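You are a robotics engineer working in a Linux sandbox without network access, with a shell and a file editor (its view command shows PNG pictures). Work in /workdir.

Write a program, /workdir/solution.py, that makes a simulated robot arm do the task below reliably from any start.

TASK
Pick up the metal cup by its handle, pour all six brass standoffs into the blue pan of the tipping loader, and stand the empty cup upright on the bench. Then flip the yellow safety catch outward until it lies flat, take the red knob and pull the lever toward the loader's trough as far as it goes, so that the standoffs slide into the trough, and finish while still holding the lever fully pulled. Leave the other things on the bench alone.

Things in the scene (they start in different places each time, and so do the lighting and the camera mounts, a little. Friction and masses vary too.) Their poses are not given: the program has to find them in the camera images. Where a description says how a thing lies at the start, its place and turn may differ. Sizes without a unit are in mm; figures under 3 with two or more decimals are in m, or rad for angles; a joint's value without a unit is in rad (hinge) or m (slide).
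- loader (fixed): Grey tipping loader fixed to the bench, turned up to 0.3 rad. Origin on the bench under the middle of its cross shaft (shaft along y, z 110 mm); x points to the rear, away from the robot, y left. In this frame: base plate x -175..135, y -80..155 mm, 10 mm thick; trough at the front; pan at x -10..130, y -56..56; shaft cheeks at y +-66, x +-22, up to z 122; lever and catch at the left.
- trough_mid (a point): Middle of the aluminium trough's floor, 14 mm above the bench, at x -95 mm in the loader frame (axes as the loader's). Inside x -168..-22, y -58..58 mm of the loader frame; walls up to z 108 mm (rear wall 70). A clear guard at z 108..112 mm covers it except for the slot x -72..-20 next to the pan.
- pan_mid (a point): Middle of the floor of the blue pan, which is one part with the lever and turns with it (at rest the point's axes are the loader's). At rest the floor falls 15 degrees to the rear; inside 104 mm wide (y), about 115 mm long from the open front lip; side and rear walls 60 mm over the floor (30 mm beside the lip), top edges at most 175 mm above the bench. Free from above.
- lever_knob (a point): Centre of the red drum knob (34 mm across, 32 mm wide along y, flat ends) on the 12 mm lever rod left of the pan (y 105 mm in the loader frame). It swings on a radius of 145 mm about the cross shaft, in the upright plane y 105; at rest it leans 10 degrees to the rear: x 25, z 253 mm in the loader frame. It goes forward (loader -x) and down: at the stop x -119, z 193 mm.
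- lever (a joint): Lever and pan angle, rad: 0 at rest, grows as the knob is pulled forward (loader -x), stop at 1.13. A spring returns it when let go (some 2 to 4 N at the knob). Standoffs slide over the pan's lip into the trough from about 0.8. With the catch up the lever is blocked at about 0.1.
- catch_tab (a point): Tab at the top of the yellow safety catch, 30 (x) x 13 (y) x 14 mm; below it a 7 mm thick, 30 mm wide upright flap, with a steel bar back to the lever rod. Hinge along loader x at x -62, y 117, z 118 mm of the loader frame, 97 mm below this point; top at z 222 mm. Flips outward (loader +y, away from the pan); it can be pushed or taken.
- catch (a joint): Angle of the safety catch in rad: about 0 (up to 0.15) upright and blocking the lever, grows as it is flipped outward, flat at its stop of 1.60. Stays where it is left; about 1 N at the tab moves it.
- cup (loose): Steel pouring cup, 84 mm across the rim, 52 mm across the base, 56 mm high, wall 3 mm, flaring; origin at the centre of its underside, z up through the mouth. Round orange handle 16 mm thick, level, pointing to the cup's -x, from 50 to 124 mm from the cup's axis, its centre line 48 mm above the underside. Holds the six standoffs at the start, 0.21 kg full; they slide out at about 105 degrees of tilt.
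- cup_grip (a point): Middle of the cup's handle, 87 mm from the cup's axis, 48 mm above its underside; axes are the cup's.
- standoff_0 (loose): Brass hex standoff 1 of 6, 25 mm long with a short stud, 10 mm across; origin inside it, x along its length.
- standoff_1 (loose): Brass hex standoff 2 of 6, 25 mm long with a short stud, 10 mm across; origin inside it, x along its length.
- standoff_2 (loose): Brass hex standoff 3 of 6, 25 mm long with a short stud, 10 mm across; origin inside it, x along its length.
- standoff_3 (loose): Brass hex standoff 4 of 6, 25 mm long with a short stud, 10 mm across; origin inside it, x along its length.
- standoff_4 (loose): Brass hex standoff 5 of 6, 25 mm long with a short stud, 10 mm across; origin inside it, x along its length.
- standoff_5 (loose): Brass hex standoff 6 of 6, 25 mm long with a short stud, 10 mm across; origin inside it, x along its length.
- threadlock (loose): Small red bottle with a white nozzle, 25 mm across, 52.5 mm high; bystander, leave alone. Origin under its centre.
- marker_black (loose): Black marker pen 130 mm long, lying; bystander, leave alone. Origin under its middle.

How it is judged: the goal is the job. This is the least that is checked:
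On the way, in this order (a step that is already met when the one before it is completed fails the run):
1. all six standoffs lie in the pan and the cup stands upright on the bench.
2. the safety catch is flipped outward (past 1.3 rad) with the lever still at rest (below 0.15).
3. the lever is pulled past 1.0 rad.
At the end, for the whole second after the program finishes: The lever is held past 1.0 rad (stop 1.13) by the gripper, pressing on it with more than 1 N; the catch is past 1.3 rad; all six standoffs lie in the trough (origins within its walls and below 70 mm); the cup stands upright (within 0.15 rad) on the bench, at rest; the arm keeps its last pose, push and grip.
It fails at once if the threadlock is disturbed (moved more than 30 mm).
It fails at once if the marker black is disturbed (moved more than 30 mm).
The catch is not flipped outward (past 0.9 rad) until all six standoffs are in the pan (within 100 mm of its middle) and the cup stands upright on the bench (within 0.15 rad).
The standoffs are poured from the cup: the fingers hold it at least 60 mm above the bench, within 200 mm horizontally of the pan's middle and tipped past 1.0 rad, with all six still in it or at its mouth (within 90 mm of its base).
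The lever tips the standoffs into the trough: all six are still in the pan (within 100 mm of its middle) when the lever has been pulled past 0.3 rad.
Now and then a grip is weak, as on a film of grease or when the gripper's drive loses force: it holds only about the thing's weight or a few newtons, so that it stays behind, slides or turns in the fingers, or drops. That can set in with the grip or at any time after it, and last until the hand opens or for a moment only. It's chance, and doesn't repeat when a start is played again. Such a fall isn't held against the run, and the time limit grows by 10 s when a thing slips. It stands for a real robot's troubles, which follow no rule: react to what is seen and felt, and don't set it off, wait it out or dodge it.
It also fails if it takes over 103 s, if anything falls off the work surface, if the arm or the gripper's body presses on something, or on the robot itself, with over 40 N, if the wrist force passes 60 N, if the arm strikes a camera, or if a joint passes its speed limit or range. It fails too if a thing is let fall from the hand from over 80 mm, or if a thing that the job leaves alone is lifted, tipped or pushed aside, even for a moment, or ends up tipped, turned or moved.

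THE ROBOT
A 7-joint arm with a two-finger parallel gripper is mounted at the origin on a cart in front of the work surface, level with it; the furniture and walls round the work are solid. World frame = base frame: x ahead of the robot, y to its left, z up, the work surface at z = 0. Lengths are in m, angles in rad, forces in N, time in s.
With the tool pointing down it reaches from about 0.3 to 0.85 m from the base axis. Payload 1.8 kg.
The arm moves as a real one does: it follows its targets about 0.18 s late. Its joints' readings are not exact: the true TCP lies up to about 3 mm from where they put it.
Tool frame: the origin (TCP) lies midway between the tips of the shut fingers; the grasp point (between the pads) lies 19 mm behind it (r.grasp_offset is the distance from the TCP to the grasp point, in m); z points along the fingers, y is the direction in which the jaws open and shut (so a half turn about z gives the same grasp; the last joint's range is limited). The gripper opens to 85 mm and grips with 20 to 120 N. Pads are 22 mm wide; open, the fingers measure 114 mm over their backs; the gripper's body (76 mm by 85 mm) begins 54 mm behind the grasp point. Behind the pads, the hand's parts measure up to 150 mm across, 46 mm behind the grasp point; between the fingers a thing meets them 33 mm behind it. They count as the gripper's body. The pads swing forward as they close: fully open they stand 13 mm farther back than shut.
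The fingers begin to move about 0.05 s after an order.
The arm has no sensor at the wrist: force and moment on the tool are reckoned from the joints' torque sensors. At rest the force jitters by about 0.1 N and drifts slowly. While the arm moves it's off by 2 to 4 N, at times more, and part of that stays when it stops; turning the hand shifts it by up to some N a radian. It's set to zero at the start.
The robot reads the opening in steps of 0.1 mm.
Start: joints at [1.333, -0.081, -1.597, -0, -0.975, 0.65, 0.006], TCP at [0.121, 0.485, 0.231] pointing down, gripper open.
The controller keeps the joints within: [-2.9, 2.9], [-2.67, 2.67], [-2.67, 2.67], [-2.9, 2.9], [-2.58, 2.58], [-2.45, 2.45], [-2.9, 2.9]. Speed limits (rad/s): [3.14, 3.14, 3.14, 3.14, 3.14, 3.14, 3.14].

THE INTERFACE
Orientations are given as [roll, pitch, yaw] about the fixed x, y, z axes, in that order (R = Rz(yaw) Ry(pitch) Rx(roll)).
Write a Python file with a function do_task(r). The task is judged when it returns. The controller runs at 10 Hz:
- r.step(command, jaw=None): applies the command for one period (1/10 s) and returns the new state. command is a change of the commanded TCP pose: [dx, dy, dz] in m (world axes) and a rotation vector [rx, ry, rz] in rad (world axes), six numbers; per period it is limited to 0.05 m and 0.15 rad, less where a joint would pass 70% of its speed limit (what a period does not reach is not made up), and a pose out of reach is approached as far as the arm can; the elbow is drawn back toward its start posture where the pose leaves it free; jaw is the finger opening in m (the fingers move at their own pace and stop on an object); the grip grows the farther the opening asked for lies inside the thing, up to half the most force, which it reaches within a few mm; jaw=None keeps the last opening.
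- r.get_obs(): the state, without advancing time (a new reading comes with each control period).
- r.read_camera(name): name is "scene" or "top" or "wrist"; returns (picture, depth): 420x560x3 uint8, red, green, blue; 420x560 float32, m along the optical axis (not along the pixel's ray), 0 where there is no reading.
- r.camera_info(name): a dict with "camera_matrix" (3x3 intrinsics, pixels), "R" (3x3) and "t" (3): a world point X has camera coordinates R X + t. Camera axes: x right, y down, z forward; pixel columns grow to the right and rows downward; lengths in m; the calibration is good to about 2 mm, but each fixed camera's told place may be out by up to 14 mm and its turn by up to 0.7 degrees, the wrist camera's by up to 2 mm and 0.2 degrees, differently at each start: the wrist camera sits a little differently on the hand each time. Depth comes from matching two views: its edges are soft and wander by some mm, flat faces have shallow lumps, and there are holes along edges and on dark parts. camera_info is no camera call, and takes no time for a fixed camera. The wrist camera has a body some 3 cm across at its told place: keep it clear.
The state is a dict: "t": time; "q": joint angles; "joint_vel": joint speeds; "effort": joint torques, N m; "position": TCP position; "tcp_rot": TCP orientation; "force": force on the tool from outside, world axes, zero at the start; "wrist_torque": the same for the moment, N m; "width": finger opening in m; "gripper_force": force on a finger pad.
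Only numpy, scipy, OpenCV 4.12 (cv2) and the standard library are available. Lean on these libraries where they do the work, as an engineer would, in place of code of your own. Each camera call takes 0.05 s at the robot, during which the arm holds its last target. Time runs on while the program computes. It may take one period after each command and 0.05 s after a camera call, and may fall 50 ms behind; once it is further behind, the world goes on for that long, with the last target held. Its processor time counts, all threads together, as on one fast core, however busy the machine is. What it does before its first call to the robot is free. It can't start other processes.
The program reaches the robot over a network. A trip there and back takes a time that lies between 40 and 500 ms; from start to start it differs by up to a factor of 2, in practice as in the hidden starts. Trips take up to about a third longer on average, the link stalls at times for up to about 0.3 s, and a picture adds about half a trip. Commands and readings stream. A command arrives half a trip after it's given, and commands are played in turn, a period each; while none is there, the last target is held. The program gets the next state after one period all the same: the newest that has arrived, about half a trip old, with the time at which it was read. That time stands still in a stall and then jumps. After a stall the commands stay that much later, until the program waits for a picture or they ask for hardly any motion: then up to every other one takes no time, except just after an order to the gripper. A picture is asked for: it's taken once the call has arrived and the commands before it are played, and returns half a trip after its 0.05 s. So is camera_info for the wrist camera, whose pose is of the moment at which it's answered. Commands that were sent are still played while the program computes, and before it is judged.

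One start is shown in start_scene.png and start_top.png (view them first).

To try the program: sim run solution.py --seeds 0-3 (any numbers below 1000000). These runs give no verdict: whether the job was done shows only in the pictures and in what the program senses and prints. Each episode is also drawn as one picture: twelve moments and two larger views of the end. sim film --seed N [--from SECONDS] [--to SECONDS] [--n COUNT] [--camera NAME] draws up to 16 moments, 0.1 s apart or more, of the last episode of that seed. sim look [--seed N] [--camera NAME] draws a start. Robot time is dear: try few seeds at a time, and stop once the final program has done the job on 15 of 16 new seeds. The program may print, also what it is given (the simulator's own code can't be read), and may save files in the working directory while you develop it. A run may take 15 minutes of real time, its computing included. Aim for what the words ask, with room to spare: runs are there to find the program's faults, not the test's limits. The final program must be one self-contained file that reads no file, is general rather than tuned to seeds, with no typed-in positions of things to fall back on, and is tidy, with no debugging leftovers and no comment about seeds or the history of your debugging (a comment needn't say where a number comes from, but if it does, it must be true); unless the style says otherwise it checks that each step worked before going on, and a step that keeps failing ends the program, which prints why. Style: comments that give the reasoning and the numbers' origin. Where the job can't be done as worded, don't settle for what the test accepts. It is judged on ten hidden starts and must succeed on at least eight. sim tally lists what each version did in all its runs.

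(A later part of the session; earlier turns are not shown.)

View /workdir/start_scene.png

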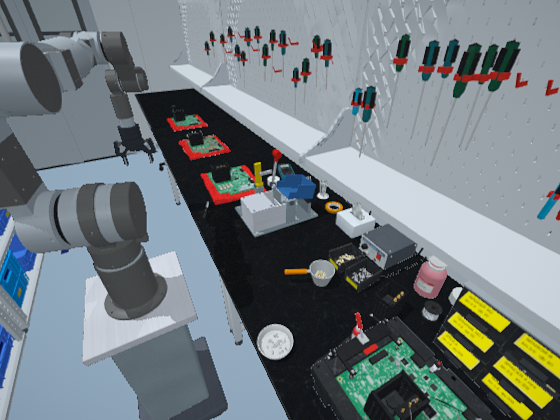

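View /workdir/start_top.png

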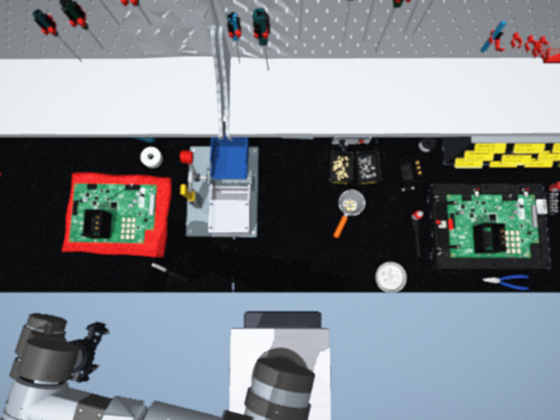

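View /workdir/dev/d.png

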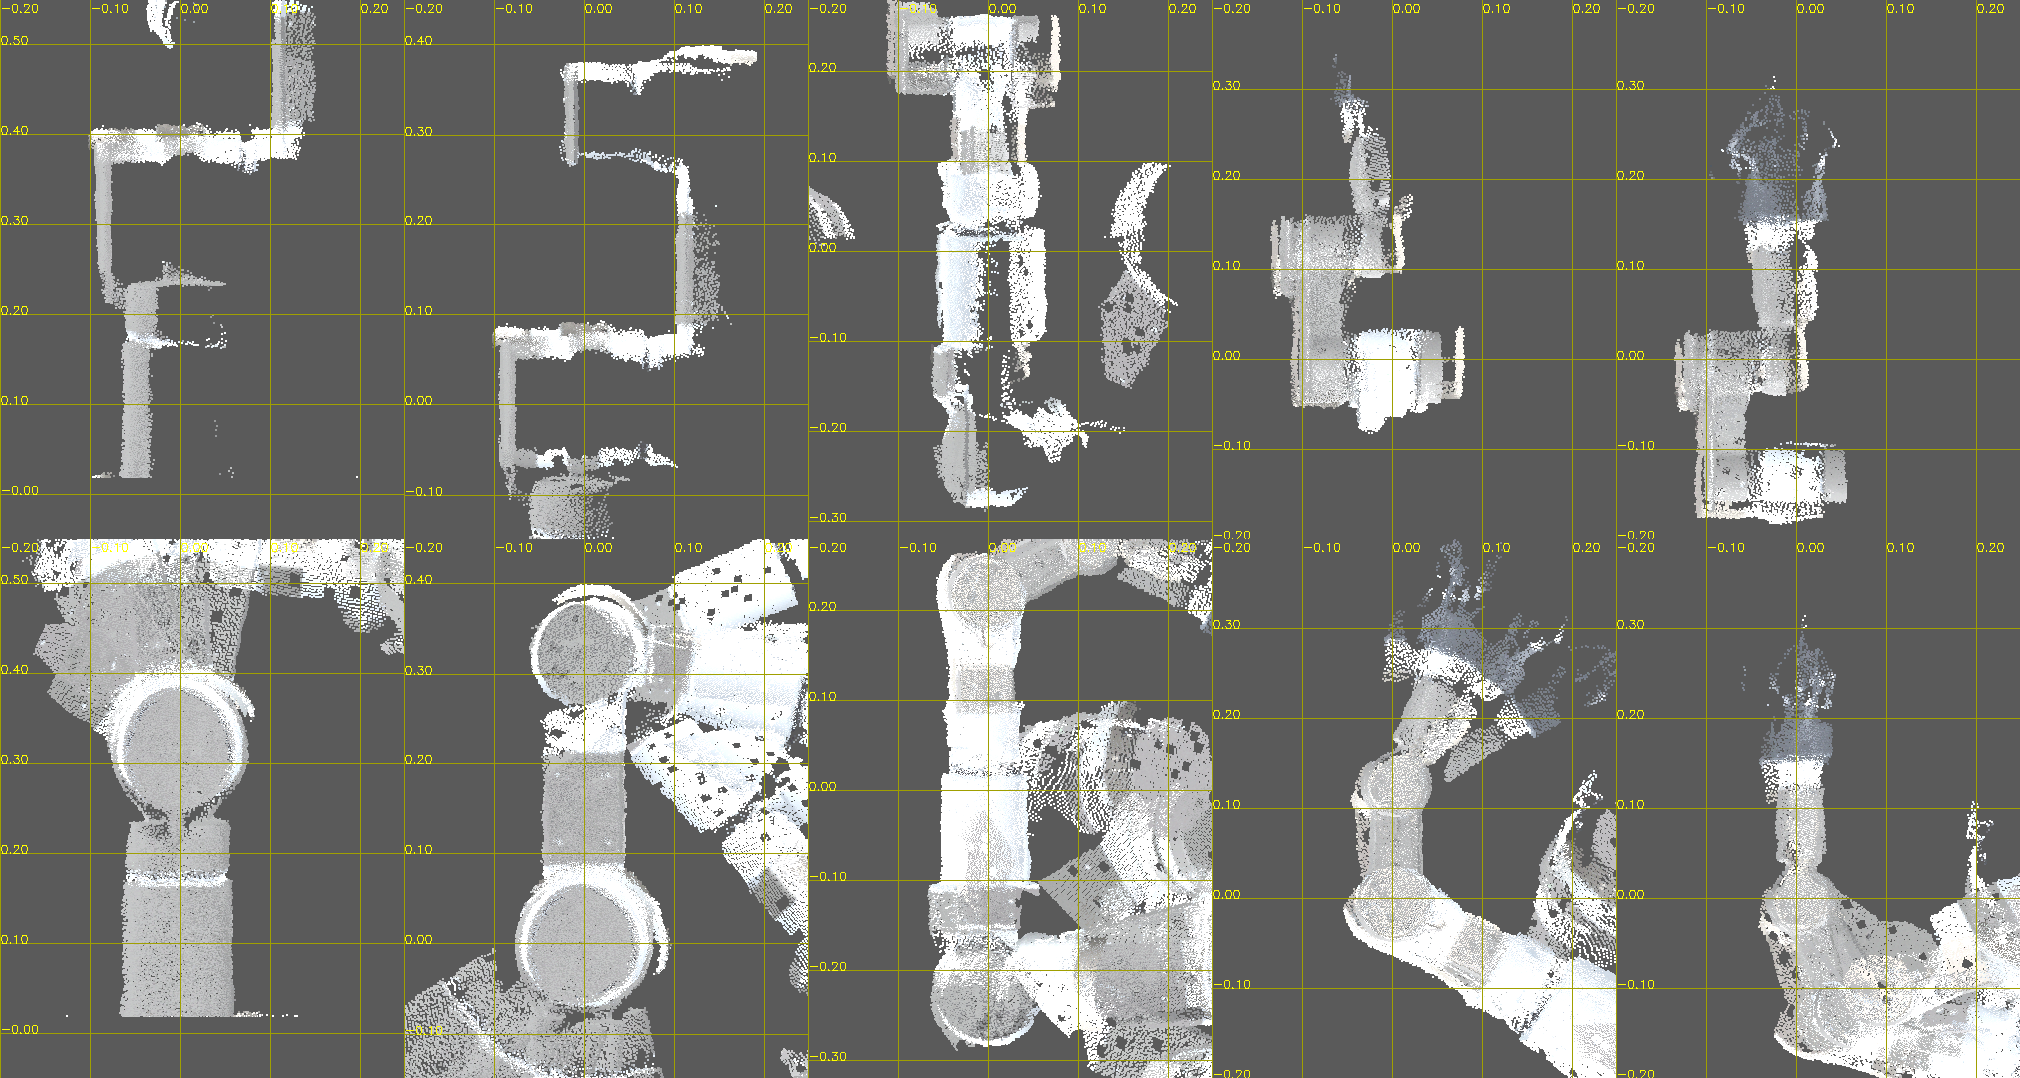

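```bash
cd /workdir/dev; cat > a_geom.py <<'E'
"""Pour six standoffs into the tipping loader, flip its safety catch and pull its lever.

The top camera only says roughly where to look. Everything the hand goes to is measured with
the wrist camera, by fitting models built from the task's dimensions to its depth points.
Lengths are in m, angles in rad; a pose is a 4x4 matrix.
"""
import cv2
import numpy as np
from scipy.optimize import least_squares
from scipy.spatial import cKDTree
from scipy.spatial.transform import Rotation

inv = np.linalg.inv
rad = np.radians


class Failure(Exception):
    """A step that cannot be completed; the message says why."""


# ------------------------------------------------------------------------------------ poses

def shift(x=0.0, y=0.0, z=0.0):
    T = np.eye(4)
    T[:3, 3] = x, y, z
    return T


def turn(axis, angle):
    i, j = {'x': (1, 2), 'y': (2, 0), 'z': (0, 1)}[axis]
    T = np.eye(4)
    T[i, i] = T[j, j] = np.cos(angle)
    T[j, i] = np.sin(angle)
    T[i, j] = -T[j, i]
    return T


def pose(position, rotation):
    T = shift(*position)
    T[:3, :3] = rotation
    return T


def apply(T, points):
    return np.asarray(points) @ T[:3, :3].T + T[:3, 3]


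def change(A, B):
    """The step from pose A to pose B as r.step takes it: shift and rotation vector."""
    return np.r_[B[:3, 3] - A[:3, 3], Rotation.from_matrix(B[:3, :3] @ A[:3, :3].T).as_rotvec()]


def moved(A, step):
    return pose(A[:3, 3] + step[:3], Rotation.from_rotvec(step[3:]).as_matrix() @ A[:3, :3])


def gap(A, B):
    """Distance and angle between two poses."""
    step = change(A, B)
    return np.linalg.norm(step[:3]), np.linalg.norm(step[3:])


def heading(T):
    return np.arctan2(T[1, 0], T[0, 0])


def tilt(T):
    return np.arccos(np.clip(T[2, 2], -1, 1))


def pointing(pitch):
    """Tool down with its jaws along y and its camera toward +x, then pitched toward +x."""
    return turn('y', -pitch) @ turn('x', np.pi)


# ------------------------------------------------------------------------------ the arm's model

# Joint axes and link offsets, fitted to the joint angles and TCP poses the robot reports.
JOINTS = [('z', 1, shift()), ('y', 1, shift(z=.3192)), ('y', -1, shift(z=.3226)),
          ('z', 1, shift(y=.0153, z=.2237)), ('y', -1, shift(z=.2237)),
          ('y', 1, shift(z=.1313)), ('z', 1, shift(y=-.0183, z=.1648))]
FLANGE_TO_TCP = shift(z=.1648) @ turn('z', np.pi)
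START_POSTURE = np.array([1.333, -.081, -1.597, 0, -.975, .65, .006])
JOINT_RANGE = np.array([2.9, 2.67, 2.67, 2.9, 2.58, 2.45, 2.9])
# Share of the way back to the start posture that the controller takes per period (fitted).
POSTURE_PULL = np.array([0, .05, .05, .05, .05, .05, 0])
PAD_MIDDLE = shift(z=-.0187)                # the grasp point in the tool frame


def balls(start, end, radius, count):
    return np.c_[np.linspace(start, end, count), np.full(count, radius)]


# Rows of x, y, z, radius round the links (by link number), sized from depth pictures of the arm.
TRUNK_BALLS = {0: np.r_[balls((0, 0, .05), (0, 0, .25), .07, 5),
                        balls((0, -.04, .32), (0, .13, .32), .085, 4)],
               1: balls((0, .14, .08), (0, .14, .22), .055, 3)}
WRIST_BALLS = {3: balls((0, 0, .05), (0, 0, .2), .055, 4),
               4: balls((0, -.08, 0), (0, .04, 0), .058, 4),
               5: np.r_[balls((0, -.10, 0), (0, -.01, 0), .05, 3),
                        balls((0, -.018, .05), (0, -.018, .16), .04, 4)]}


def hand_balls(opening):
    """Balls round the gripper's body, linkages, fingers and camera, in the tool frame."""
    parts = [balls((0, 0, -.115), (0, 0, -.16), .048, 2), [[.076, -.023, -.143, .025]]]
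    for side in (-1, 1):
        pad = side * (opening / 2 + .006)
        parts += [balls((x, pad, -.006), (x, pad, -.042), .007, 4) for x in (-.005, .005)]
        parts += [balls((0, pad + side * .016, -.055), (0, side * .056, -.095), .018, 3)]
    return np.vstack(parts)


def placed(T, rows):
    return np.c_[apply(T, rows[:, :3]), rows[:, 3]]


def link_poses(q):
    links, T = [], np.eye(4)
    for (axis, sign, offset), angle in zip(JOINTS, q):
        T = T @ offset @ turn(axis, sign * angle)
        links.append(T)
    return links


def next_joints(q, target, pull=1.0):
    """The joints the controller will choose for a nearby target: least motion plus posture pull."""
    links = link_poses(q)
    tool = links[-1] @ FLANGE_TO_TCP
    axes = np.array([sign * T[:3, 'xyz'.index(axis)] for (axis, sign, _), T in zip(JOINTS, links)])
    arms = tool[:3, 3] - np.array(links)[:, :3, 3]
    J = np.vstack([np.cross(axes, arms).T, axes.T])
    drift = pull * POSTURE_PULL * (START_POSTURE - q)
    return q + drift + J.T @ np.linalg.solve(J @ J.T + 1e-5 * np.eye(6),
                                             change(tool, target) - J @ drift)


def joints_at(q, target):
    """The joints after a straight move from joints q to a distant target."""
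    start = link_poses(q)[-1] @ FLANGE_TO_TCP
    step = change(start, target)
    for share in np.minimum(np.arange(1, 13) / 10, 1):
        q = next_joints(q, moved(start, share * step), pull=2.5)
    return q


def link_balls(q, table):
    links = link_poses(q)
    return np.vstack([placed(links[i], rows) for i, rows in table.items()])


def self_clearance(q):
    """Free distance between the wrist and the arm's own base, shoulder and upper arm."""
    a, b = link_balls(q, WRIST_BALLS), link_balls(q, TRUNK_BALLS)
    return (np.linalg.norm(a[:, None, :3] - b[:, :3], axis=2) - a[:, None, 3] - b[:, 3]).min()


# -------------------------------------------------------------------------- the things' models

SHAFT = shift(z=.110)
PAN = SHAFT @ turn('y', rad(15))            # x runs down the resting pan's floor, to the rear
PAN_FLOOR = .012                            # the floor's height over the shaft (from depth)
HINGE = shift(-.062, .117, .118)
TAB_RADIUS = .097
LEVER_STOP, CATCH_STOP = 1.13, 1.60
HANDLE_HEIGHT, HANDLE_RADIUS = .048, .008
CUP_HEIGHT, RIM_RADIUS, BASE_RADIUS = .056, .042, .026


def box(frame, xs, ys, zs):
    """A box as the pose of its centre and its half sizes."""
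    limits = np.sort([xs, ys, zs], axis=1)
    return frame @ shift(*limits.mean(1)), np.diff(limits)[:, 0] / 2


def pan_boxes(wall):
    """Floor and walls. The 35 mm length of the low walls beside the lip is from depth."""
    parts = [box(PAN, (-.010, .116), (-.056, .056), (PAN_FLOOR - wall, PAN_FLOOR)),
             box(PAN, (.112, .112 + wall), (-.056, .056), (PAN_FLOOR, PAN_FLOOR + .06))]
    for side in (-1, 1):
        ys = (side * .052, side * (.052 + wall))
        parts += [box(PAN, (-.010, .025), ys, (PAN_FLOOR, PAN_FLOOR + .03)),
                  box(PAN, (.025, .116), ys, (PAN_FLOOR, PAN_FLOOR + .06))]
    return parts


def loader_boxes(loader):
    """Envelopes of the resting loader's parts, in the world."""
    parts = pan_boxes(.010) + [
        box(np.eye(4), (-.175, .135), (-.080, .155), (0, .016)),      # base plate
        box(np.eye(4), (-.172, -.020), (-.062, .062), (0, .115)),     # trough and guard
        box(np.eye(4), (-.022, .022), (-.074, .074), (0, .122)),      # cheeks
        box(np.eye(4), (-.010, .043), (.089, .121), (.09, .271)),     # lever and knob
        box(np.eye(4), (-.085, 0), (.100, .140), (0, .223))]          # catch and its bar
    return [(loader @ T, half) for T, half in parts]


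def knob_pose(angle):
    """The knob in the loader frame at a lever angle; z runs outward along the rod."""
    return SHAFT @ turn('y', rad(10) - angle) @ shift(0, .105, .145)


def catch_pose(angle):
    """The catch's hinge in the loader frame at a catch angle; z runs up the flap."""
    return HINGE @ turn('x', -angle)


def box_distances(boxes, rows):
    """Signed distances from the balls (... x 4) to each of the boxes (first index)."""
    result = []
    for T, half in boxes:
        d = np.abs((rows[..., :3] - T[:3, 3]) @ T[:3, :3]) - half
        outside = np.sqrt((np.maximum(d, 0) ** 2).sum(-1))
        result.append(outside + np.minimum(d.max(-1), 0) - rows[..., 3])
    return np.array(result)


def box_surface(T, half, pitch=.003):
    """Rows of point and outward normal on a box's faces."""
    faces = []
    for axis in range(3):
        for side in (-1, 1):
            ticks = [np.linspace(-h, h, int(2 * h / pitch) + 2) for h in half]
            ticks[axis] = [side * half[axis]]
            points = np.stack(np.meshgrid(*ticks), -1).reshape(-1, 3)
            faces.append(np.c_[points, np.tile(side * np.eye(3)[axis], (len(points), 1))])
    return surface_at(T, np.vstack(faces))


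def round_surface(outline, pitch=.002):
    """Rows of point and outward normal on an outline of (radius, z) corners spun about z."""
    rings = []
    for a, b in zip(np.array(outline[:-1]), np.array(outline[1:])):
        length = np.linalg.norm(b - a)
        dr, dz = (b - a) / length
        for radius, z in np.linspace(a, b, int(length / pitch) + 2):
            t = np.linspace(0, 2 * np.pi, int(2 * np.pi * radius / pitch) + 1, endpoint=False)
            c, s, one = np.cos(t), np.sin(t), np.ones_like(t)
            rings.append(np.c_[radius * c, radius * s, z * one, dz * c, dz * s, -dr * one])
    return np.vstack(rings)


def drum_surface(radius, z0, z1):
    return round_surface([(0, z0), (radius, z0), (radius, z1), (0, z1)])


def surface_at(T, surface):
    return np.c_[apply(T, surface[:, :3]), surface[:, 3:] @ T[:3, :3].T]


PAN_SURFACE = np.vstack([box_surface(*part) for part in pan_boxes(.004)])
KNOB_SURFACE = surface_at(turn('x', np.pi / 2), drum_surface(.017, -.016, .016))
CATCH_SURFACE = np.vstack([
    box_surface(*box(np.eye(4), (-.015, .015), (-.0035, .0035), (0, .090)), .002),
    box_surface(*box(np.eye(4), (-.015, .015), (-.0065, .0065), (.090, .104)), .002)])
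BOWL_SURFACE = round_surface([(0, 0), (BASE_RADIUS, 0), (RIM_RADIUS, CUP_HEIGHT),
                              (RIM_RADIUS - .003, CUP_HEIGHT), (BASE_RADIUS - .002, .003), (0, .003)])
HANDLE_SURFACE = surface_at(shift(z=HANDLE_HEIGHT) @ turn('y', -np.pi / 2),
                            drum_surface(HANDLE_RADIUS, .050, .124))
CUP_BALLS = np.r_[
    np.pad(round_surface([(.01, 0), (BASE_RADIUS, 0), (RIM_RADIUS, CUP_HEIGHT)], .012)[:, :3],
           ((0, 0), (0, 1))),
    balls((-.05, 0, HANDLE_HEIGHT), (-.118, 0, HANDLE_HEIGHT), HANDLE_RADIUS, 7)]


# ------------------------------------------------------------------------------------ planning

GRIP_REACH = .078       # from the cup's axis: short lever arm, yet the fingers clear the rim
CUP_OPENING = .046      # 15 mm of play either side of the handle
POUR_TILTS = rad([0, 30, 55, 72, 88, 105, 122])     # ends well past the 105 degrees needed
LIP_SIDE = rad(-78)     # the rim's pouring point seen from the cup's axis: on the cup's right


def cup_grasp(pitch, lean):
    """The tool in the cup's frame, pitched along the handle and leant round it to the left.

    The cup is poured to the right, so this lean keeps the wrist above the cup at full tilt.
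    """
    return (shift(-GRIP_REACH, 0, HANDLE_HEIGHT) @ turn('x', -lean) @ pointing(pitch)
            @ inv(PAD_MIDDLE))


def choose_grasp(q, cup, boxes, clutter):
    """The grasp nearest the preferred one that leaves room round the hand and the arm."""
    tree = cKDTree(clutter)
    options = []
    for pitch, lean in [(p, b) for p in (22, 12, 2, 32, 40) for b in (38, 28, 18, 46)]:
        grasp = cup_grasp(rad(pitch), rad(lean))
        joints = joints_at(q, cup @ grasp)
        rows = np.r_[placed(cup @ grasp, hand_balls(CUP_OPENING)), link_balls(joints, WRIST_BALLS)]
        room = min(box_distances(boxes, rows).min(),
                   (tree.query(rows[:, :3], distance_upper_bound=.1)[0] - rows[:, 3]).min())
        own_room = min(self_clearance(joints), .2 * (JOINT_RANGE - np.abs(joints)).min())
        shortfall = max(.015 - room, 0) + max(.035 - own_room, 0) / 2
        wrist_low = max(.08 + (tipped(POUR_TILTS[-1]) @ grasp)[2, 2], 0)
        cost = 2000 * shortfall + 100 * wrist_low + (abs(pitch - 22) + abs(lean - 38)) / 5
        options.append((cost, min(room, own_room), grasp))
        if cost == 0:
            break
    _, room, grasp = min(options, key=lambda option: option[0])
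    if room < 0:
        raise Failure("there is no room for the hand at the cup's handle")
    return grasp


def tipped(angle):
    """The cup tipped toward +x about its pouring lip, with the lip at the origin."""
    return turn('y', angle) @ shift(-RIM_RADIUS, 0, -CUP_HEIGHT) @ turn('z', -LIP_SIDE)


def plan_pour(loader, boxes, shelf_edge, grasp):
    """Cup poses from upright beside the loader to fully tipped with the lip low in the pan.

    The shelf may overhang the pan, so the lip's places at the tilts POUR_TILTS are optimised
    for clearance. Returns the poses, two to a key tilt, and their least clearance.
    """
    # At full tilt the wrist lies to the right, over free bench, and a little away from the shelf.
    back = -(tipped(POUR_TILTS[-1]) @ grasp)[:3, 2]
    direction = turn('z', rad(-97) - np.arctan2(back[1], back[0]))
    halves = np.arange(2 * len(POUR_TILTS) - 1) / 2
    blend = np.array([np.interp(halves, np.arange(len(POUR_TILTS)), row)
                      for row in np.eye(len(POUR_TILTS))]).T
    turns = [direction @ tipped(angle) for angle in blend @ POUR_TILTS]
    carried = np.r_[CUP_BALLS, placed(grasp, hand_balls(2 * HANDLE_RADIUS))]
    rows = np.array([placed(T, carried) for T in turns])
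    # Aim: the middle of the pan, 45 mm over its floor, so that the standoffs land softly.
    aim = apply(loader, (.060, .005, .150))
    first = apply(loader, (0, -.150, .235))
    first[0] = min(first[0], shelf_edge - .085)
    pouring = POUR_TILTS[1:] > rad(85)

    def lips(x):
        return np.vstack([first, x.reshape(-1, 3)])

    def distances(x):
        return box_distances(boxes, rows + np.pad(blend @ lips(x), ((0, 0), (0, 1)))[:, None])

    # Wanted clearance: wide on the way in, 12 mm in the pan, which is 20 mm wider than the cup.
    wanted = np.interp(blend @ POUR_TILTS, rad([30, 72]), [.025, .012])

    def residuals(x):
        crowding = (np.maximum(wanted[:, None] - distances(x), 0) ** 4).sum(2) ** .25
        off_aim = (lips(x)[1:][pouring] - aim) @ loader[:3, :3] * (1, .7, .6)
        return np.r_[3 * crowding.ravel(), off_aim.ravel(), .2 * np.diff(lips(x), axis=0).ravel()]

    guess = apply(loader, [(0, -.08, .22), (0, -.03, .20), (.02, -.01, .18)] + [(.04, -.01, .16)] * 3)
    guess[:3, 0] = np.minimum(guess[:3, 0], shelf_edge - .06)
    best = least_squares(residuals, guess.ravel(), x_scale=.01, ftol=3e-3, max_nfev=20).x
    return [shift(*lip) @ T for lip, T in zip(blend @ lips(best), turns)], distances(best).min()
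E
cat > off1.py <<'E'
from a_geom import *
import time
np.set_printoptions(precision=2,suppress=True,linewidth=220)
print(len(CUP_BALLS))
for s,lx,ly,la,cx,cy,ca in np.load('rng.npy')[[0,2,5,6,8,11,13,14,20,23,32,41,42,43,44,46,52,53,56]]:
    L=shift(lx-.011,ly)@turn('z',la);C=shift(cx-.011,cy)@turn('z',ca)
    edge=.707
    boxes=loader_boxes(L)+[box(np.eye(4),(edge,1),(-1,1),(.237,.275))]
    q=joints_at(START_POSTURE,shift(.45,.1,.35)@pointing(.3));q=joints_at(q,C@shift(-.08,0,.18)@pointing(.2))
    t=time.time();g=choose_grasp(q,C,boxes,np.array([[5,5,5.]]));t1=time.time()
    path,cl=plan_pour(L,boxes,edge,g);t2=time.time()
    b=-g[:3,2];q=joints_at(q,C@g);sc=[self_clearance(q)];qs=[q];zs=[]
    for T in [shift(z=.1)@C]+path:
        q=joints_at(q,T@g);sc.append(self_clearance(q));qs.append(q);w=link_balls(q,WRIST_BALLS);zs.append([(w[:,2]-w[:,3]).min(),box_distances(boxes,w).min()])
    lip=lambda T:(apply(inv(L)@T@turn('z',LIP_SIDE),(.042,0,.056))*1000).round()
    print(int(s),'%.3f %.2f'%(lx-.011,la),'a,b',np.degrees([np.arcsin(-b[0]),np.arctan2(b[1],b[2])]).round(),'cl %.1f'%(cl*1000),lip(path[6]),lip(path[8]),lip(path[-1]),'self %.3f %.3f'%(sc[0],min(sc[1:])),'z',np.min(zs,0),'qmax',abs(np.array(qs)).max(0),'t %.2f %.2f'%(t1-t,t2-t1))
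E
OMP_NUM_THREADS=1 python3 off1.py
```

```text
146
0 0.543 0.30 a,b [ 2. 38.] cl 11.6 [ 38. -32. 185.] [ 60.  -0. 161.] [ 60.   5. 150.] self 0.172 0.178 z [0.13 0.07] qmax [0.63 0.5  1.96 1.16 1.07 0.93 0.77] t 0.07 0.59
2 0.640 -0.26 a,b [22. 38.] cl 10.5 [ 28. -42. 169.] [ 56. -20. 144.] [ 44.  -4. 145.] self 0.164 0.169 z [0.13 0.08] qmax [0.63 0.71 2.05 1.16 0.97 0.94 1.07] t 0.06 0.75
5 0.656 -0.03 a,b [ 2. 38.] cl 7.6 [ 17. -38. 152.] [ 23. -13. 152.] [ 40.  -0. 137.] self 0.075 0.102 z [0.11 0.07] qmax [0.5  0.69 2.42 1.26 0.97 1.04 0.77] t 0.06 0.73
6 0.481 -0.08 a,b [22. 38.] cl 11.5 [ 44. -40. 186.] [ 61.   0. 169.] [ 60.   5. 150.] self 0.112 0.130 z [0.14 0.1 ] qmax [0.93 0.56 2.28 1.13 1.13 0.73 0.89] t 0.00 0.63
8 0.626 0.25 a,b [22. 38.] cl 10.9 [ 26. -39. 169.] [ 56. -19. 147.] [ 57.   6. 149.] self 0.151 0.162 z [0.14 0.08] qmax [0.58 0.63 2.13 1.21 0.98 0.85 0.95] t 0.00 0.65
11 0.516 -0.28 a,b [22. 38.] cl 11.6 [ 44. -38. 185.] [ 58.  -1. 168.] [ 60.   5. 151.] self 0.176 0.140 z [0.14 0.1 ] qmax [0.82 0.58 2.17 1.08 1.18 0.84 1.17] t 0.00 0.38
13 0.625 -0.15 a,b [22. 38.] cl 11.0 [ 35. -40. 173.] [ 59. -18. 150.] [ 55.   3. 149.] self 0.205 0.183 z [0.14 0.08] qmax [0.68 0.61 1.84 1.23 0.97 0.82 1.19] t 0.00 0.92
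14 0.626 -0.02 a,b [12. 38.] cl 11.2 [ 32. -40. 169.] [ 57. -17. 149.] [ 58.   4. 146.] self 0.197 0.202 z [0.13 0.08] qmax [0.54 0.66 1.69 1.22 0.98 0.86 1.05] t 0.06 0.39
20 0.515 0.00 a,b [22. 38.] cl 11.7 [ 43. -40. 187.] [ 60.  -1. 168.] [ 60.   5. 150.] self 0.075 0.102 z [0.14 0.1 ] qmax [0.82 0.58 2.42 1.04 1.07 0.97 0.62] t 0.00 0.46
23 0.622 0.07 a,b [ 2. 38.] cl 9.8 [ 24. -32. 184.] [ 43.  -2. 166.] [ 60.   5. 146.] self 0.054 0.085 z [0.12 0.07] qmax [0.58 0.68 2.5  1.21 0.99 0.97 0.7 ] t 0.06 0.54
32 0.552 -0.10 a,b [12. 38.] cl 11.6 [ 41. -41. 187.] [ 61.  -1. 168.] [ 60.   5. 150.] self 0.059 0.088 z [0.13 0.09] qmax [0.61 0.52 2.48 1.16 1.05 0.82 0.78] t 0.06 0.58
41 0.618 -0.21 a,b [ 2. 38.] cl 11.3 [ 37. -41. 174.] [ 57. -16. 159.] [ 59.   4. 147.] self 0.083 0.109 z [0.12 0.08] qmax [0.51 0.6  2.39 1.28 0.99 1.04 0.85] t 0.06 0.44
42 0.620 0.15 a,b [22. 38.] cl 11.1 [ 29. -34. 174.] [ 58. -17. 150.] [ 60.   4. 150.] self 0.161 0.166 z [0.14 0.08] qmax [0.68 0.58 2.08 1.26 1.03 0.77 1.15] t 0.00 0.59
43 0.542 0.19 a,b [12. 38.] cl 11.5 [ 40. -29. 185.] [ 60.  -2. 164.] [ 60.   5. 150.] self 0.194 0.184 z [0.13 0.07] qmax [0.84 0.69 1.83 1.04 1.04 1.05 0.84] t 0.06 0.37
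44 0.522 0.30 a,b [22. 28.] cl 11.6 [ 43. -40. 187.] [ 61.  -2. 165.] [ 60.   5. 150.] self 0.163 0.166 z [0.1  0.08] qmax [0.64 0.55 2.06 1.2  1.1  0.85 0.93] t 0.06 0.45
46 0.606 0.08 a,b [12. 38.] cl 11.4 [ 37. -41. 178.] [ 56.  -2. 166.] [ 60.   5. 150.] self 0.065 0.093 z [0.13 0.08] qmax [0.73 0.76 2.46 1.12 0.98 1.04 0.52] t 0.05 0.38
52 0.642 -0.23 a,b [12. 38.] cl 10.2 [ 17. -51. 176.] [ 51. -19. 146.] [ 47.  -2. 144.] self 0.105 0.126 z [0.12 0.08] qmax [0.63 0.73 2.31 1.18 0.97 0.95 0.65] t 0.06 0.38
53 0.634 0.20 a,b [22. 38.] cl 11.0 [ 17. -35. 164.] [ 57. -18. 144.] [ 49.   8. 148.] self 0.058 0.084 z [0.13 0.08] qmax [0.66 0.59 2.48 1.25 0.97 0.78 0.73] t 0.00 0.67
56 0.617 -0.07 a,b [ 2. 38.] cl 11.1 [ 35. -51. 184.] [ 55. -16. 159.] [ 60.   5. 147.] self 0.064 0.093 z [0.12 0.07] qmax [0.53 0.64 2.46 1.24 1.   1.   0.77] t 0.06 0.70
```

```bash
cd /workdir/dev; cat > b_see.py <<'E'


# ---------------------------------------------------------------------------------- perception

# OpenCV hue range (0..180), least saturation and least value of each colour.
COLOURS = {'blue': (100, 120, 110, 25), 'yellow': (20, 34, 130, 50), 'red': (-8, 6, 150, 40),
           'orange': (7, 21, 110, 70), 'brass': (12, 34, 45, 70)}


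class View:
    """One picture with a world point for each pixel."""

    def __init__(self, picture, depth, matrix, camera):
        self.matrix, self.camera, self.eye, self.depth = matrix, camera, camera[:3, 3], depth
        self.hsv = cv2.cvtColor(picture, cv2.COLOR_RGB2HSV)
        v, u = np.indices(depth.shape)
        self.rays = np.dstack([u, v, np.ones_like(u)]) @ (camera[:3, :3] @ inv(matrix)).T
        self.points = self.eye + self.rays * depth[..., None]
        # Depth is smeared across edges, so pixels on steep slopes or beside holes are dropped.
        slope = cv2.morphologyEx(depth, cv2.MORPH_GRADIENT, np.ones((3, 3)))
        self.valid = (depth > 0) & (slope < .03 * depth)
        self.bright = self.hsv[..., 2] > 60         # leaves out the black bench and gripper

    def colour(self, name):
        low, high, saturation, value = COLOURS[name]
        hue = (self.hsv[..., 0].astype(int) - low) % 180
        return (hue <= high - low) & (self.hsv[..., 1] >= saturation) & (self.hsv[..., 2] >= value)

    def near(self, centre, radius):
        return ((self.points - centre) ** 2).sum(2) < radius ** 2

    def between(self, low, high):
        return (self.points[..., 2] > low) & (self.points[..., 2] < high)

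    def cloud(self, mask, most=None):
        points = self.points[mask & self.valid]
        return points[::len(points) // most + 1] if most else points

    def blobs(self, mask, least):
        """The point clouds of a mask's connected patches, the largest first."""
        _, labels, stats, _ = cv2.connectedComponentsWithStats(mask.astype(np.uint8))
        order = [i for i in np.argsort(-stats[:, 4]) if i and stats[i, 4] >= least]
        return [cloud for cloud in (self.cloud(labels == i) for i in order[:6])
                if len(cloud) >= least / 2]

    def seen_within(self, hull):
        """Mask of the pixels that the convex hull of the given world points covers."""
        pixels = apply(inv(self.camera), hull) @ self.matrix.T
        pixels = np.int32(pixels[:, :2] / np.maximum(pixels[:, 2:], .01))
        mask = np.zeros(self.depth.shape, np.uint8)
        return cv2.fillConvexPoly(mask, cv2.convexHull(pixels), 1) > 0


def fit(parts, start, eye, free):
    """Point-to-plane ICP of (model surface, measured points) pairs, from the pose start.

    free lists the model's freedoms among x, y, z, roll, pitch, yaw (0..5). Returns the pose
    and the share of the points within 3 mm of the model, the mean over the parts.
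    """
    T, local_eye = start, apply(inv(start), eye)
    facing = [s[((local_eye - s[:, :3]) * s[:, 3:]).sum(1) > 0] for s, _ in parts]
    trees = [cKDTree(s[:, :3], balanced_tree=False) for s in facing]
    for scale in np.geomspace(.012, .002, 14):
        rows, errors, shares = [], [], []
        for (_, points), surface, tree in zip(parts, facing, trees):
            local = apply(inv(T), points)
            distance, index = tree.query(local)
            normal = surface[index, 3:]
            weight = 1 / (1 + (distance / scale) ** 2) / np.sqrt(len(points))
            rows.append(np.c_[normal, np.cross(local, normal)] * weight[:, None])
            errors.append(((local - surface[index, :3]) * normal).sum(1) * weight)
            shares.append(np.mean(distance < .003))
        A = np.vstack(rows)[:, free]
        damping = np.diag(np.repeat([3e-3, 1e-5], 3)[free])    # holds what the view leaves open
        step = np.zeros(6)
        step[free] = np.linalg.solve(A.T @ A + damping, A.T @ np.concatenate(errors))
        T = T @ moved(np.eye(4), step)
    return T, np.mean(shares)


def rough_pan(view):
    """The middle of the largest blue patch at the pan's height, or None."""
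    patches = view.blobs(view.colour('blue') & view.between(.07, .20), 150)
    return np.median(patches[0], axis=0) if patches else None


def rough_handle(view):
    """The middle of the largest orange patch shaped like the 74 x 16 mm handle, or None."""
    for cloud in view.blobs(view.colour('orange') & view.between(-.03, .20), 30):
        length, width = np.sqrt(12 * np.linalg.eigvalsh(np.cov(cloud[:, :2].T)))[::-1]
        if .045 < length < .10 and width < .03:
            return cloud.mean(0)
    return None


def find_loader(view):
    """The resting loader's pose from its pan and knob, or None."""
    pan = rough_pan(view)
    if pan is None:
        return None
    around = view.near(pan, .22)
    blue = view.cloud(view.colour('blue') & view.near(pan, .11), 700)
    red = view.cloud(view.colour('red') & around & view.between(.238, .28), 250)
    if len(red) < 30:
        return None
    parts = [(PAN_SURFACE, blue), (surface_at(knob_pose(0), KNOB_SURFACE), red)]
    # The knob fixes the place well but not the turn, so the turn's whole range is tried.
    starts = [shift(*np.median(red, axis=0)[:2]) @ turn('z', yaw) @ shift(-.019, -.105)
              for yaw in (-.2, 0, .2)]
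    loader, share = max((fit(parts, start, view.eye, [0, 1, 2, 5]) for start in starts),
                        key=lambda result: result[1])
    return loader if share > .7 else None


def find_shelf(view, loader):
    """The front edge's x and the top's z of the shelf that runs behind the loader, or None."""
    grey = view.bright & (view.hsv[..., 1] < 60)
    points = view.cloud(grey & view.between(.23, .32))
    points = points[(points[:, 0] > loader[0, 3]) & (np.abs(points[:, 1] - loader[1, 3]) < .3)]
    points = points[np.linalg.norm(points - (loader @ knob_pose(0))[:3, 3], axis=1) > .06]
    if len(points) < 800:
        return None
    edge = np.percentile(points[:, 0], 1)
    return edge, np.percentile(points[points[:, 0] < edge + .04, 2], 75)


def find_clutter(view, cup):
    """One point to a 1 cm cell of whatever stands on the bench round the cup."""
    points = view.cloud(view.between(.010, .16) & view.near(cup[:3, 3], .40) & (view.depth > .19))
    own = cKDTree(apply(cup, CUP_BALLS[:, :3])).query(points, distance_upper_bound=.022)[0] < 1
    points = points[~own]
    cells = np.floor(points / .01) @ (1e6, 1e3, 1)
    _, first, counts = np.unique(cells, return_index=True, return_counts=True)
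    return np.r_[points[first[counts >= 8]], [(0, 0, -1)]]


def fit_cup(view, starts, free):
    """The best fit of the cup's bowl and handle from the given start poses, and its quality."""
    orange = view.colour('orange') & ~view.colour('brass') | (view.colour('orange') & (view.hsv[..., 0] < 17))
    metal = view.bright & (view.hsv[..., 1] < 45) & view.between(.006, 1)
    best = None, 0
    for start in starts:
        bowl = view.cloud(metal & view.near(apply(start, (0, 0, .035)), .054), 500)
        handle = view.cloud(orange & view.near(apply(start, (-.087, 0, HANDLE_HEIGHT)), .05), 150)
        if len(bowl) > 100 and len(handle) > 15:
            result = fit([(BOWL_SURFACE, bowl), (HANDLE_SURFACE, handle)], start, view.eye, free)
            best = max(best, result, key=lambda r: r[1])
    return best


def find_standing_cup(view, where):
    """The pose of the cup standing with its handle near the point where, or None."""
    patches = view.blobs(view.colour('orange') & view.near(where, .09) & view.between(.03, .07), 150)
    if not patches:
        return None
    flat = patches[0][:, :2]
    axis = np.linalg.svd(flat - flat.mean(0), full_matrices=False)[2][0]
    starts = [shift(*flat.mean(0)) @ turn('z', np.arctan2(axis[1], axis[0]) + flip) @ shift(.087)
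              for flip in (0, np.pi)]
    cup, share = fit_cup(view, starts, [0, 1, 2, 5])
    return cup if share > .6 else None


def brass_area(view, hull):
    """The brass seen within a convex set of world points, in mm^2 at the set's distance."""
    pixels = (view.colour('brass') & (view.hsv[..., 1] < 150) & view.seen_within(hull)).sum()
    distance = apply(inv(view.camera), hull)[:, 2].mean()
    return pixels * (1000 * distance / view.matrix[0, 0]) ** 2


def catch_angle(view, loader):
    """The catch's angle from its yellow points, or None if it is not seen."""
    hinge = loader @ HINGE
    local = apply(inv(hinge), view.cloud(view.colour('yellow') & view.near(hinge[:3, 3], .115)))
    local = local[(np.abs(local[:, 0]) < .02) & (np.hypot(local[:, 1], local[:, 2]) > .04)]
    if len(local) < 40:
        return None
    tree, angles = cKDTree(CATCH_SURFACE[:, :3]), np.arange(-.1, 1.7, .02)
    local = local[::len(local) // 100 + 1]
    eye = apply(inv(hinge), view.eye)
    costs = []
    for angle in angles:
        points = apply(turn('x', angle), local)
        distance, index = tree.query(points, distance_upper_bound=.01)
        index = np.minimum(index, len(CATCH_SURFACE) - 1)
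        hidden = ((apply(turn('x', angle), eye) - points) * CATCH_SURFACE[index, 3:]).sum(1) < 0
        costs.append(np.minimum(distance + .003 * hidden, .01).mean())
    return angles[np.argmin(costs)]


# -------------------------------------------------------------------------------------- motion

PERIOD = .1
JOINT_SPEED = 1.4       # the controller drops what needs more than 2.2 rad/s
FORCE_LIMIT = 30        # half of the wrist's limit, since readings arrive late


class Arm:
    """Keeps track of the commanded pose, plays paths and takes wrist pictures."""

    def __init__(self, r):
        self.r = r
        self.state = r.get_obs()
        self.target = link_poses(START_POSTURE)[-1] @ FLANGE_TO_TCP
        self.mount = self.matrix = None

    @property
    def tool(self):
        rotation = Rotation.from_euler('xyz', self.state['tcp_rot']).as_matrix()
        return pose(self.state['position'], rotation)

    def step(self, target, jaw=None):
        self.state = self.r.step(change(self.target, target), jaw)
        self.target = target

    def wait(self, seconds, jaw=None):
        for _ in range(round(seconds / PERIOD)):
            self.step(self.target, jaw)

    def schedule(self, waypoints, speed, spin):
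        """One pose to a period along the waypoints, within the tool's and the joints' speeds."""
        knots, times, q = [self.target], [0], self.state['q']
        for goal in waypoints:
            start, (distance, angle) = knots[-1], gap(knots[-1], goal)
            count, step = int(max(distance / .04, angle / .15)) + 1, change(start, goal)
            for i in range(1, count + 1):
                knots.append(moved(start, step * i / count))
                q, before = next_joints(q, knots[-1]), q
                times.append(times[-1] + max(distance / count / speed, angle / count / spin,
                                             np.abs(q - before).max() / JOINT_SPEED, 1e-4))
        # Averaging the progress over four periods ramps the speed up and down.
        periods = int(np.ceil(times[-1] / PERIOD))
        progress = np.cumsum(np.convolve(np.full(periods, times[-1] / periods), np.full(4, .25)))
        for place in np.interp(progress, times, np.arange(len(knots))):
            i = min(int(place), len(knots) - 2)
            yield moved(knots[i], (place - i) * change(knots[i], knots[i + 1]))

    def move(self, *waypoints, speed=.3, spin=1.0, jaw=None, until=None):
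        """Follow the waypoints; False if the test until(state) stopped the move early."""
        for target in self.schedule(waypoints, speed, spin):
            self.step(target, jaw)
            if until and until(self.state):
                return False
            if np.linalg.norm(self.state['force']) > FORCE_LIMIT:
                self.step(moved(self.tool, np.r_[self.state['force'] * 3e-4, 0, 0, 0]))
                raise Failure('the hand ran into something')
        return True

    def settle(self, correct=True):
        """Wait until the arm is at rest; in free space, make up what the controller dropped."""
        for _ in range(2):
            still, time = 0, self.state['t']
            for _ in range(25):
                self.step(self.target)
                distance, angle = gap(self.tool, self.target)
                if distance < .0015 and angle < .006:
                    return
                if self.state['t'] > time:          # a repeated reading is a stall of the link
                    still = still + 1 if np.abs(self.state['joint_vel']).max() < .03 else 0
                time = self.state['t']
                if still >= 7:                      # longer than the longest round trip
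                    break
            if not correct:
                return
            goal, self.target = self.target, self.tool
            self.move(goal)

    def look(self):
        """A wrist picture; the arm must be at rest."""
        picture, depth = self.r.read_camera('wrist')
        if self.mount is None:
            info = self.r.camera_info('wrist')
            self.state = self.r.get_obs()
            self.matrix = info['camera_matrix']
            self.mount = inv(self.tool) @ inv(pose(info['t'], info['R']))
        self.state = self.r.get_obs()
        return View(picture, depth, self.matrix, self.tool @ self.mount)

    def look_from_top(self):
        info = self.r.camera_info('top')
        return View(*self.r.read_camera('top'), info['camera_matrix'], inv(pose(info['t'], info['R'])))

    def set_jaw(self, opening):
        """Open or close, and wait until the fingers have got there or grip something."""
        widths = []
        for _ in range(25):
            self.step(self.target, opening)
            widths.append(self.state['width'])
            arrived = abs(widths[-1] - opening) < .002
            gripping = (opening < widths[-1] < widths[0] - .003 and self.state['gripper_force'] > 1
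                        and len(widths) > 3 and np.ptp(widths[-3:]) < .0005)
            if arrived or gripping:
                break
        return widths[-1]
E
cat > c_task.py <<'E'


# ---------------------------------------------------------------------------------- the task

TRAVEL_HEIGHT = .34


class Job:
    def __init__(self, r):
        self.arm = Arm(r)

    def report(self, text):
        print(f"{self.arm.state['t']:5.1f} s  {text}")

    def loader_viewpoint(self, x, y):
        return shift(min(.47, x - .07), y + .03, .36) @ pointing(.55)

    def survey(self):
        arm = self.arm
        top = arm.look_from_top()
        pan, self.handle = rough_pan(top), rough_handle(top)
        if pan is None or self.handle is None:
            raise Failure('not seen')
        arm.move(shift(.06, -.02, .11) @ arm.target, self.loader_viewpoint(pan[0] - .05, pan[1]), speed=.35)
        arm.settle()
        view = arm.look()
        self.loader = find_loader(view)
        self.edge, height = find_shelf(view, self.loader) or find_shelf(top, self.loader)
        self.boxes = loader_boxes(self.loader) + [
            box(np.eye(4), (self.edge - .004, self.edge + .3), (-1, 1), (height - .033, height + .005))]
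        self.report(f'loader {self.loader[:3,3]} {heading(self.loader)} shelf {self.edge} {height} catch {catch_angle(view, self.loader)}')

    def in_hand(self, grasp):
        arm = self.arm
        arm.settle()
        view = arm.look()
        cup, share = fit_cup(view, [arm.tool @ inv(grasp)], list(range(6)))
        if cup is None:
            raise Failure('cup lost')
        bowl = apply(cup, CUP_BALLS[:-7, :3])
        self.report(f'in hand {share:.2f} {gap(cup, arm.tool @ inv(grasp))} brass {brass_area(view, bowl):.0f} w {arm.state["width"]} f {arm.state["gripper_force"]}')
        if gap(cup, arm.tool @ inv(grasp))[1] > .2: raise Failure('slip')
        return inv(cup) @ arm.tool

    def pour(self):
        arm = self.arm
        spot = shift(self.handle[0] + .01, self.handle[1], .20) @ pointing(.25)
        arm.move(shift(spot[0, 3], (spot[1, 3] + self.loader[1, 3] - .15) / 2 , .30) @ pointing(.3), spot, jaw=CUP_OPENING, speed=.35)
        arm.settle()
        view = arm.look()
        cup = find_standing_cup(view, self.handle)
        self.report(f'cup {cup[:3,3]} {heading(cup)}')
        grasp = choose_grasp(arm.state['q'], cup, self.boxes, find_clutter(view, cup))
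        path, room = plan_pour(self.loader, self.boxes, self.edge, grasp)
        self.report(f'room {room} b {grasp[:3,2]}')
        arm.move(shift(z=.03) @ cup @ grasp @ shift(z=-.05))
        arm.move(cup @ grasp @ shift(z=-.03), cup @ grasp, speed=.12)
        arm.settle()
        arm.set_jaw(0)
        arm.move(shift(z=.02) @ arm.target, speed=.06)
        grasp = self.in_hand(grasp)
        over = shift(z=.08) @ cup
        half = moved(over, change(over, path[0]) * (.4, .4, .9, .4, .4, .4))
        arm.move(*[T @ grasp for T in (over, half, path[0])], speed=.22, spin=.8)
        grasp = self.in_hand(grasp)
        arm.move(*[T @ grasp for T in path[1:9]], speed=.12, spin=.8)
        arm.move(*[T @ grasp for T in path[9:]], speed=.06, spin=.35)
        arm.wait(.3)
        self.in_hand(grasp)
        arm.move(*[T @ grasp for T in path[-2::-1]], speed=.15, spin=.9)
        arm.move(*[T @ grasp for T in (half, over, shift(z=.025) @ cup)], speed=.25)
        grasp = self.in_hand(grasp)
        arm.move(cup @ grasp, speed=.06)
        arm.settle(correct=False)
        arm.set_jaw(CUP_OPENING)
        arm.move(arm.target @ shift(z=-.04), shift(z=.03) @ arm.target @ shift(z=-.06), spot, speed=.25)
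        arm.settle()
        view = arm.look()
        cup = find_standing_cup(view, self.handle)
        self.report(f'cup {cup[:3,3]} {heading(cup)}')
        arm.move(shift(spot[0, 3], spot[1, 3]+.05, .32) @ pointing(.3), self.loader_viewpoint(*self.loader[:2, 3]), jaw=0, speed=.35)
        arm.settle()
        view = arm.look()
        hull = apply(self.loader @ PAN, [(x, y, z) for x in (-.01, .112) for y in (-.052, .052) for z in (.012, .025)])
        self.report(f'pan brass {brass_area(view, hull)}')

    def catch(self):
        arm = self.arm
        lean = pointing(.25)
        def at(angle, back=0.0):
            corner = apply(catch_pose(angle), (0, -.0065 - back, .090 + .011 * angle / 1.6))
            return self.loader @ shift(*(corner - (0, .012, 0))) @ lean
        start = at(0, .010)
        arm.move(shift(z=.06) @ start, jaw=0)
        arm.move(start, speed=.12)
        arm.move(*[at(a) for a in np.linspace(0, 1.58, 9)], speed=.07)
        arm.settle(correct=False)
        self.report(f'force {arm.state["force"]} {gap(arm.tool, arm.target)}')
        arm.move(shift(z=.05) @ arm.target, self.loader @ shift(-.06, .13, .28) @ pointing(.35), jaw=.062)
        arm.settle()
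        view = arm.look()
        self.report(f'catch {catch_angle(view, self.loader)}')
        red = view.cloud(view.colour('red') & view.near((self.loader @ knob_pose(0))[:3, 3], .03) & view.between(.24, .3), 400)
        if len(red) > 30:
            knob, share = fit([(KNOB_SURFACE, red)], self.loader @ knob_pose(0), view.eye, [0, 1, 2])
            self.report(f'knob {share} {(inv(self.loader @ knob_pose(0)) @ knob)[:3, 3]}')

    def lever(self):
        arm = self.arm
        def at(angle):
            centre = knob_pose(angle)[:3, 3]
            return self.loader @ shift(*centre) @ pointing(.30 + .15 * angle) @ shift(.003, 0, .013) @ shift(-.006)
        arm.move(at(0) @ shift(z=-.045))
        arm.move(at(0), speed=.1)
        arm.settle()
        self.report(f'w {arm.set_jaw(.028)} {arm.state["gripper_force"]}')
        arm.move(*[at(a) for a in np.linspace(0, 1.13, 12)[1:]], speed=.06)
        for k in range(3):
            arm.wait(.8)
            self.report(f'force {arm.state["force"]} {gap(arm.tool, arm.target)} {arm.state["gripper_force"]}')
            arm.move(at(1.13 + .01 * (k + 1)))
        arm.wait(.8)
        self.report(f'force {arm.state["force"]} {gap(arm.tool, arm.target)} {arm.state["gripper_force"]}')
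        arm.look()


def do_task(r):
    job = Job(r)
    try:
        job.survey()
        job.pour()
        job.catch()
        job.lever()
    except Failure as failure:
        job.report(f'stopped: {failure}')
E
cat > z_log.py <<'E'


_do = do_task
def do_task(r):
    import pickle, os, traceback, time
    np.set_printoptions(precision=4, suppress=True)
    log, views, notes = [], [], []
    class W:
        grasp_offset = r.grasp_offset
        def step(s, c, jaw=None):
            o = r.step(c, jaw); log.append((o, np.array(c), jaw)); return o
        def __getattr__(s, n): return getattr(r, n)
    init = View.__init__
    def spy(s, *a):
        views.append((a, r.get_obs())); init(s, *a)
    View.__init__ = spy
    try: _do(W())
    except Exception: traceback.print_exc(); print(traceback.format_exc())
    finally:
        View.__init__ = init
        name = '/workdir/dev/logs/%d.pkl' % (time.time() * 1000 % 1e9)
        pickle.dump((log, views), open(name, 'wb')); print(name)
E
mkdir -p logs; cat > mk.sh <<'E'
cd /workdir/dev; cat a_geom.py b_see.py c_task.py > ../solution.py; cat ../solution.py z_log.py > t.py
E
sh mk.sh; cat > off2.py <<'E'
import sys;sys.path.insert(0,'..')
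from solution import *
import pickle,time
np.set_printoptions(precision=4,suppress=True)
def V(p):
    (im,dp),ci=p;return View(im,dp,ci['camera_matrix'],inv(pose(ci['t'],ci['R'])))
for i in range(3):
    v=V(pickle.load(open(f'p0_{i}.pkl','rb'))['top']);print(rough_pan(v),rough_handle(v),find_shelf(v,shift(.55,.1)))
log,pics=pickle.load(open('p2.pkl','rb'))
for n,a,ci,o in pics:
    if n!='wrist':continue
    t=time.time();v=V((a,ci));t1=time.time();L=find_loader(v);t2=time.time()
    if L is not None:print('L',L[:3,3],heading(L),find_shelf(v,L),catch_angle(v,L),'%.2f %.2f %.2f'%(t1-t,t2-t1,time.time()-t2))
    t=time.time();c=find_standing_cup(v,np.array([.46,-.09,.05]))
    if c is not None:print('   cup',c[:3,3],heading(c),fit_cup(v,[c],list(range(6)))[1],tilt(fit_cup(v,[c],list(range(6)))[0]),brass_area(v,apply(c,CUP_BALLS[:-7,:3])),len(find_clutter(v,c)),time.time()-t)
E
OMP_NUM_THREADS=1 python3 off2.py
```

```text
[0.6307 0.2201 0.1109] [ 0.4517 -0.3022  0.0277] (np.float64(0.7065533912152149), np.float64(0.26777422079341706))
[0.6105 0.0931 0.1237] [ 0.3927 -0.1603  0.0453] (np.float64(0.7219196064948299), np.float64(0.2830517225554385))
[0.7041 0.0614 0.1203] [ 0.4699 -0.085   0.0442] (np.float64(0.7263579866328654), np.float64(0.28158960872588673))
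L [0.6376 0.0716 0.0005] -0.260759263877016 None 0.08000000000000004 0.02 0.07 0.01
   cup [ 0.5364 -0.1253 -0.0006] -0.41354485958318077 0.9620168898356665 0.016419988421666046 712.5233356172736 983 0.11875081062316895
L [ 0.6377  0.0709 -0.0006] -0.26113837861988465 (np.float64(0.7118306935134229), np.float64(0.2693447495508102)) 0.08000000000000004 0.01 0.06 0.02
L [ 0.6387  0.0724 -0.0016] -0.25650259002674375 (np.float64(0.7128930299431625), np.float64(0.2684641039845107)) 0.08000000000000004 0.00 0.06 0.02
   cup [ 0.535  -0.1235  0.001 ] -0.430627761949879 0.9714611872146119 0.014272080288909231 367.2728483067707 826 0.10918402671813965
L [ 0.6372  0.0719 -0.0005] -0.25391489601852074 (np.float64(0.7118695562030255), np.float64(0.26999243491884967)) 0.08000000000000004 0.01 0.06 0.02
   cup [ 0.5354 -0.1245 -0.0011] -0.4070771524154043 0.960762331838565 0.013025335119406123 363.3220154013834 1215 0.11102867126464844
L [ 0.6373  0.0735 -0.002 ] -0.2550560611362913 (np.float64(0.7122048474297882), np.float64(0.26844450510525936)) 0.08000000000000004 0.01 0.07 0.02
   cup [ 0.5361 -0.1245 -0.0003] -0.40384242288992117 0.9655555555555555 0.02442339851956255 384.29345544671185 671 0.11463427543640137
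```

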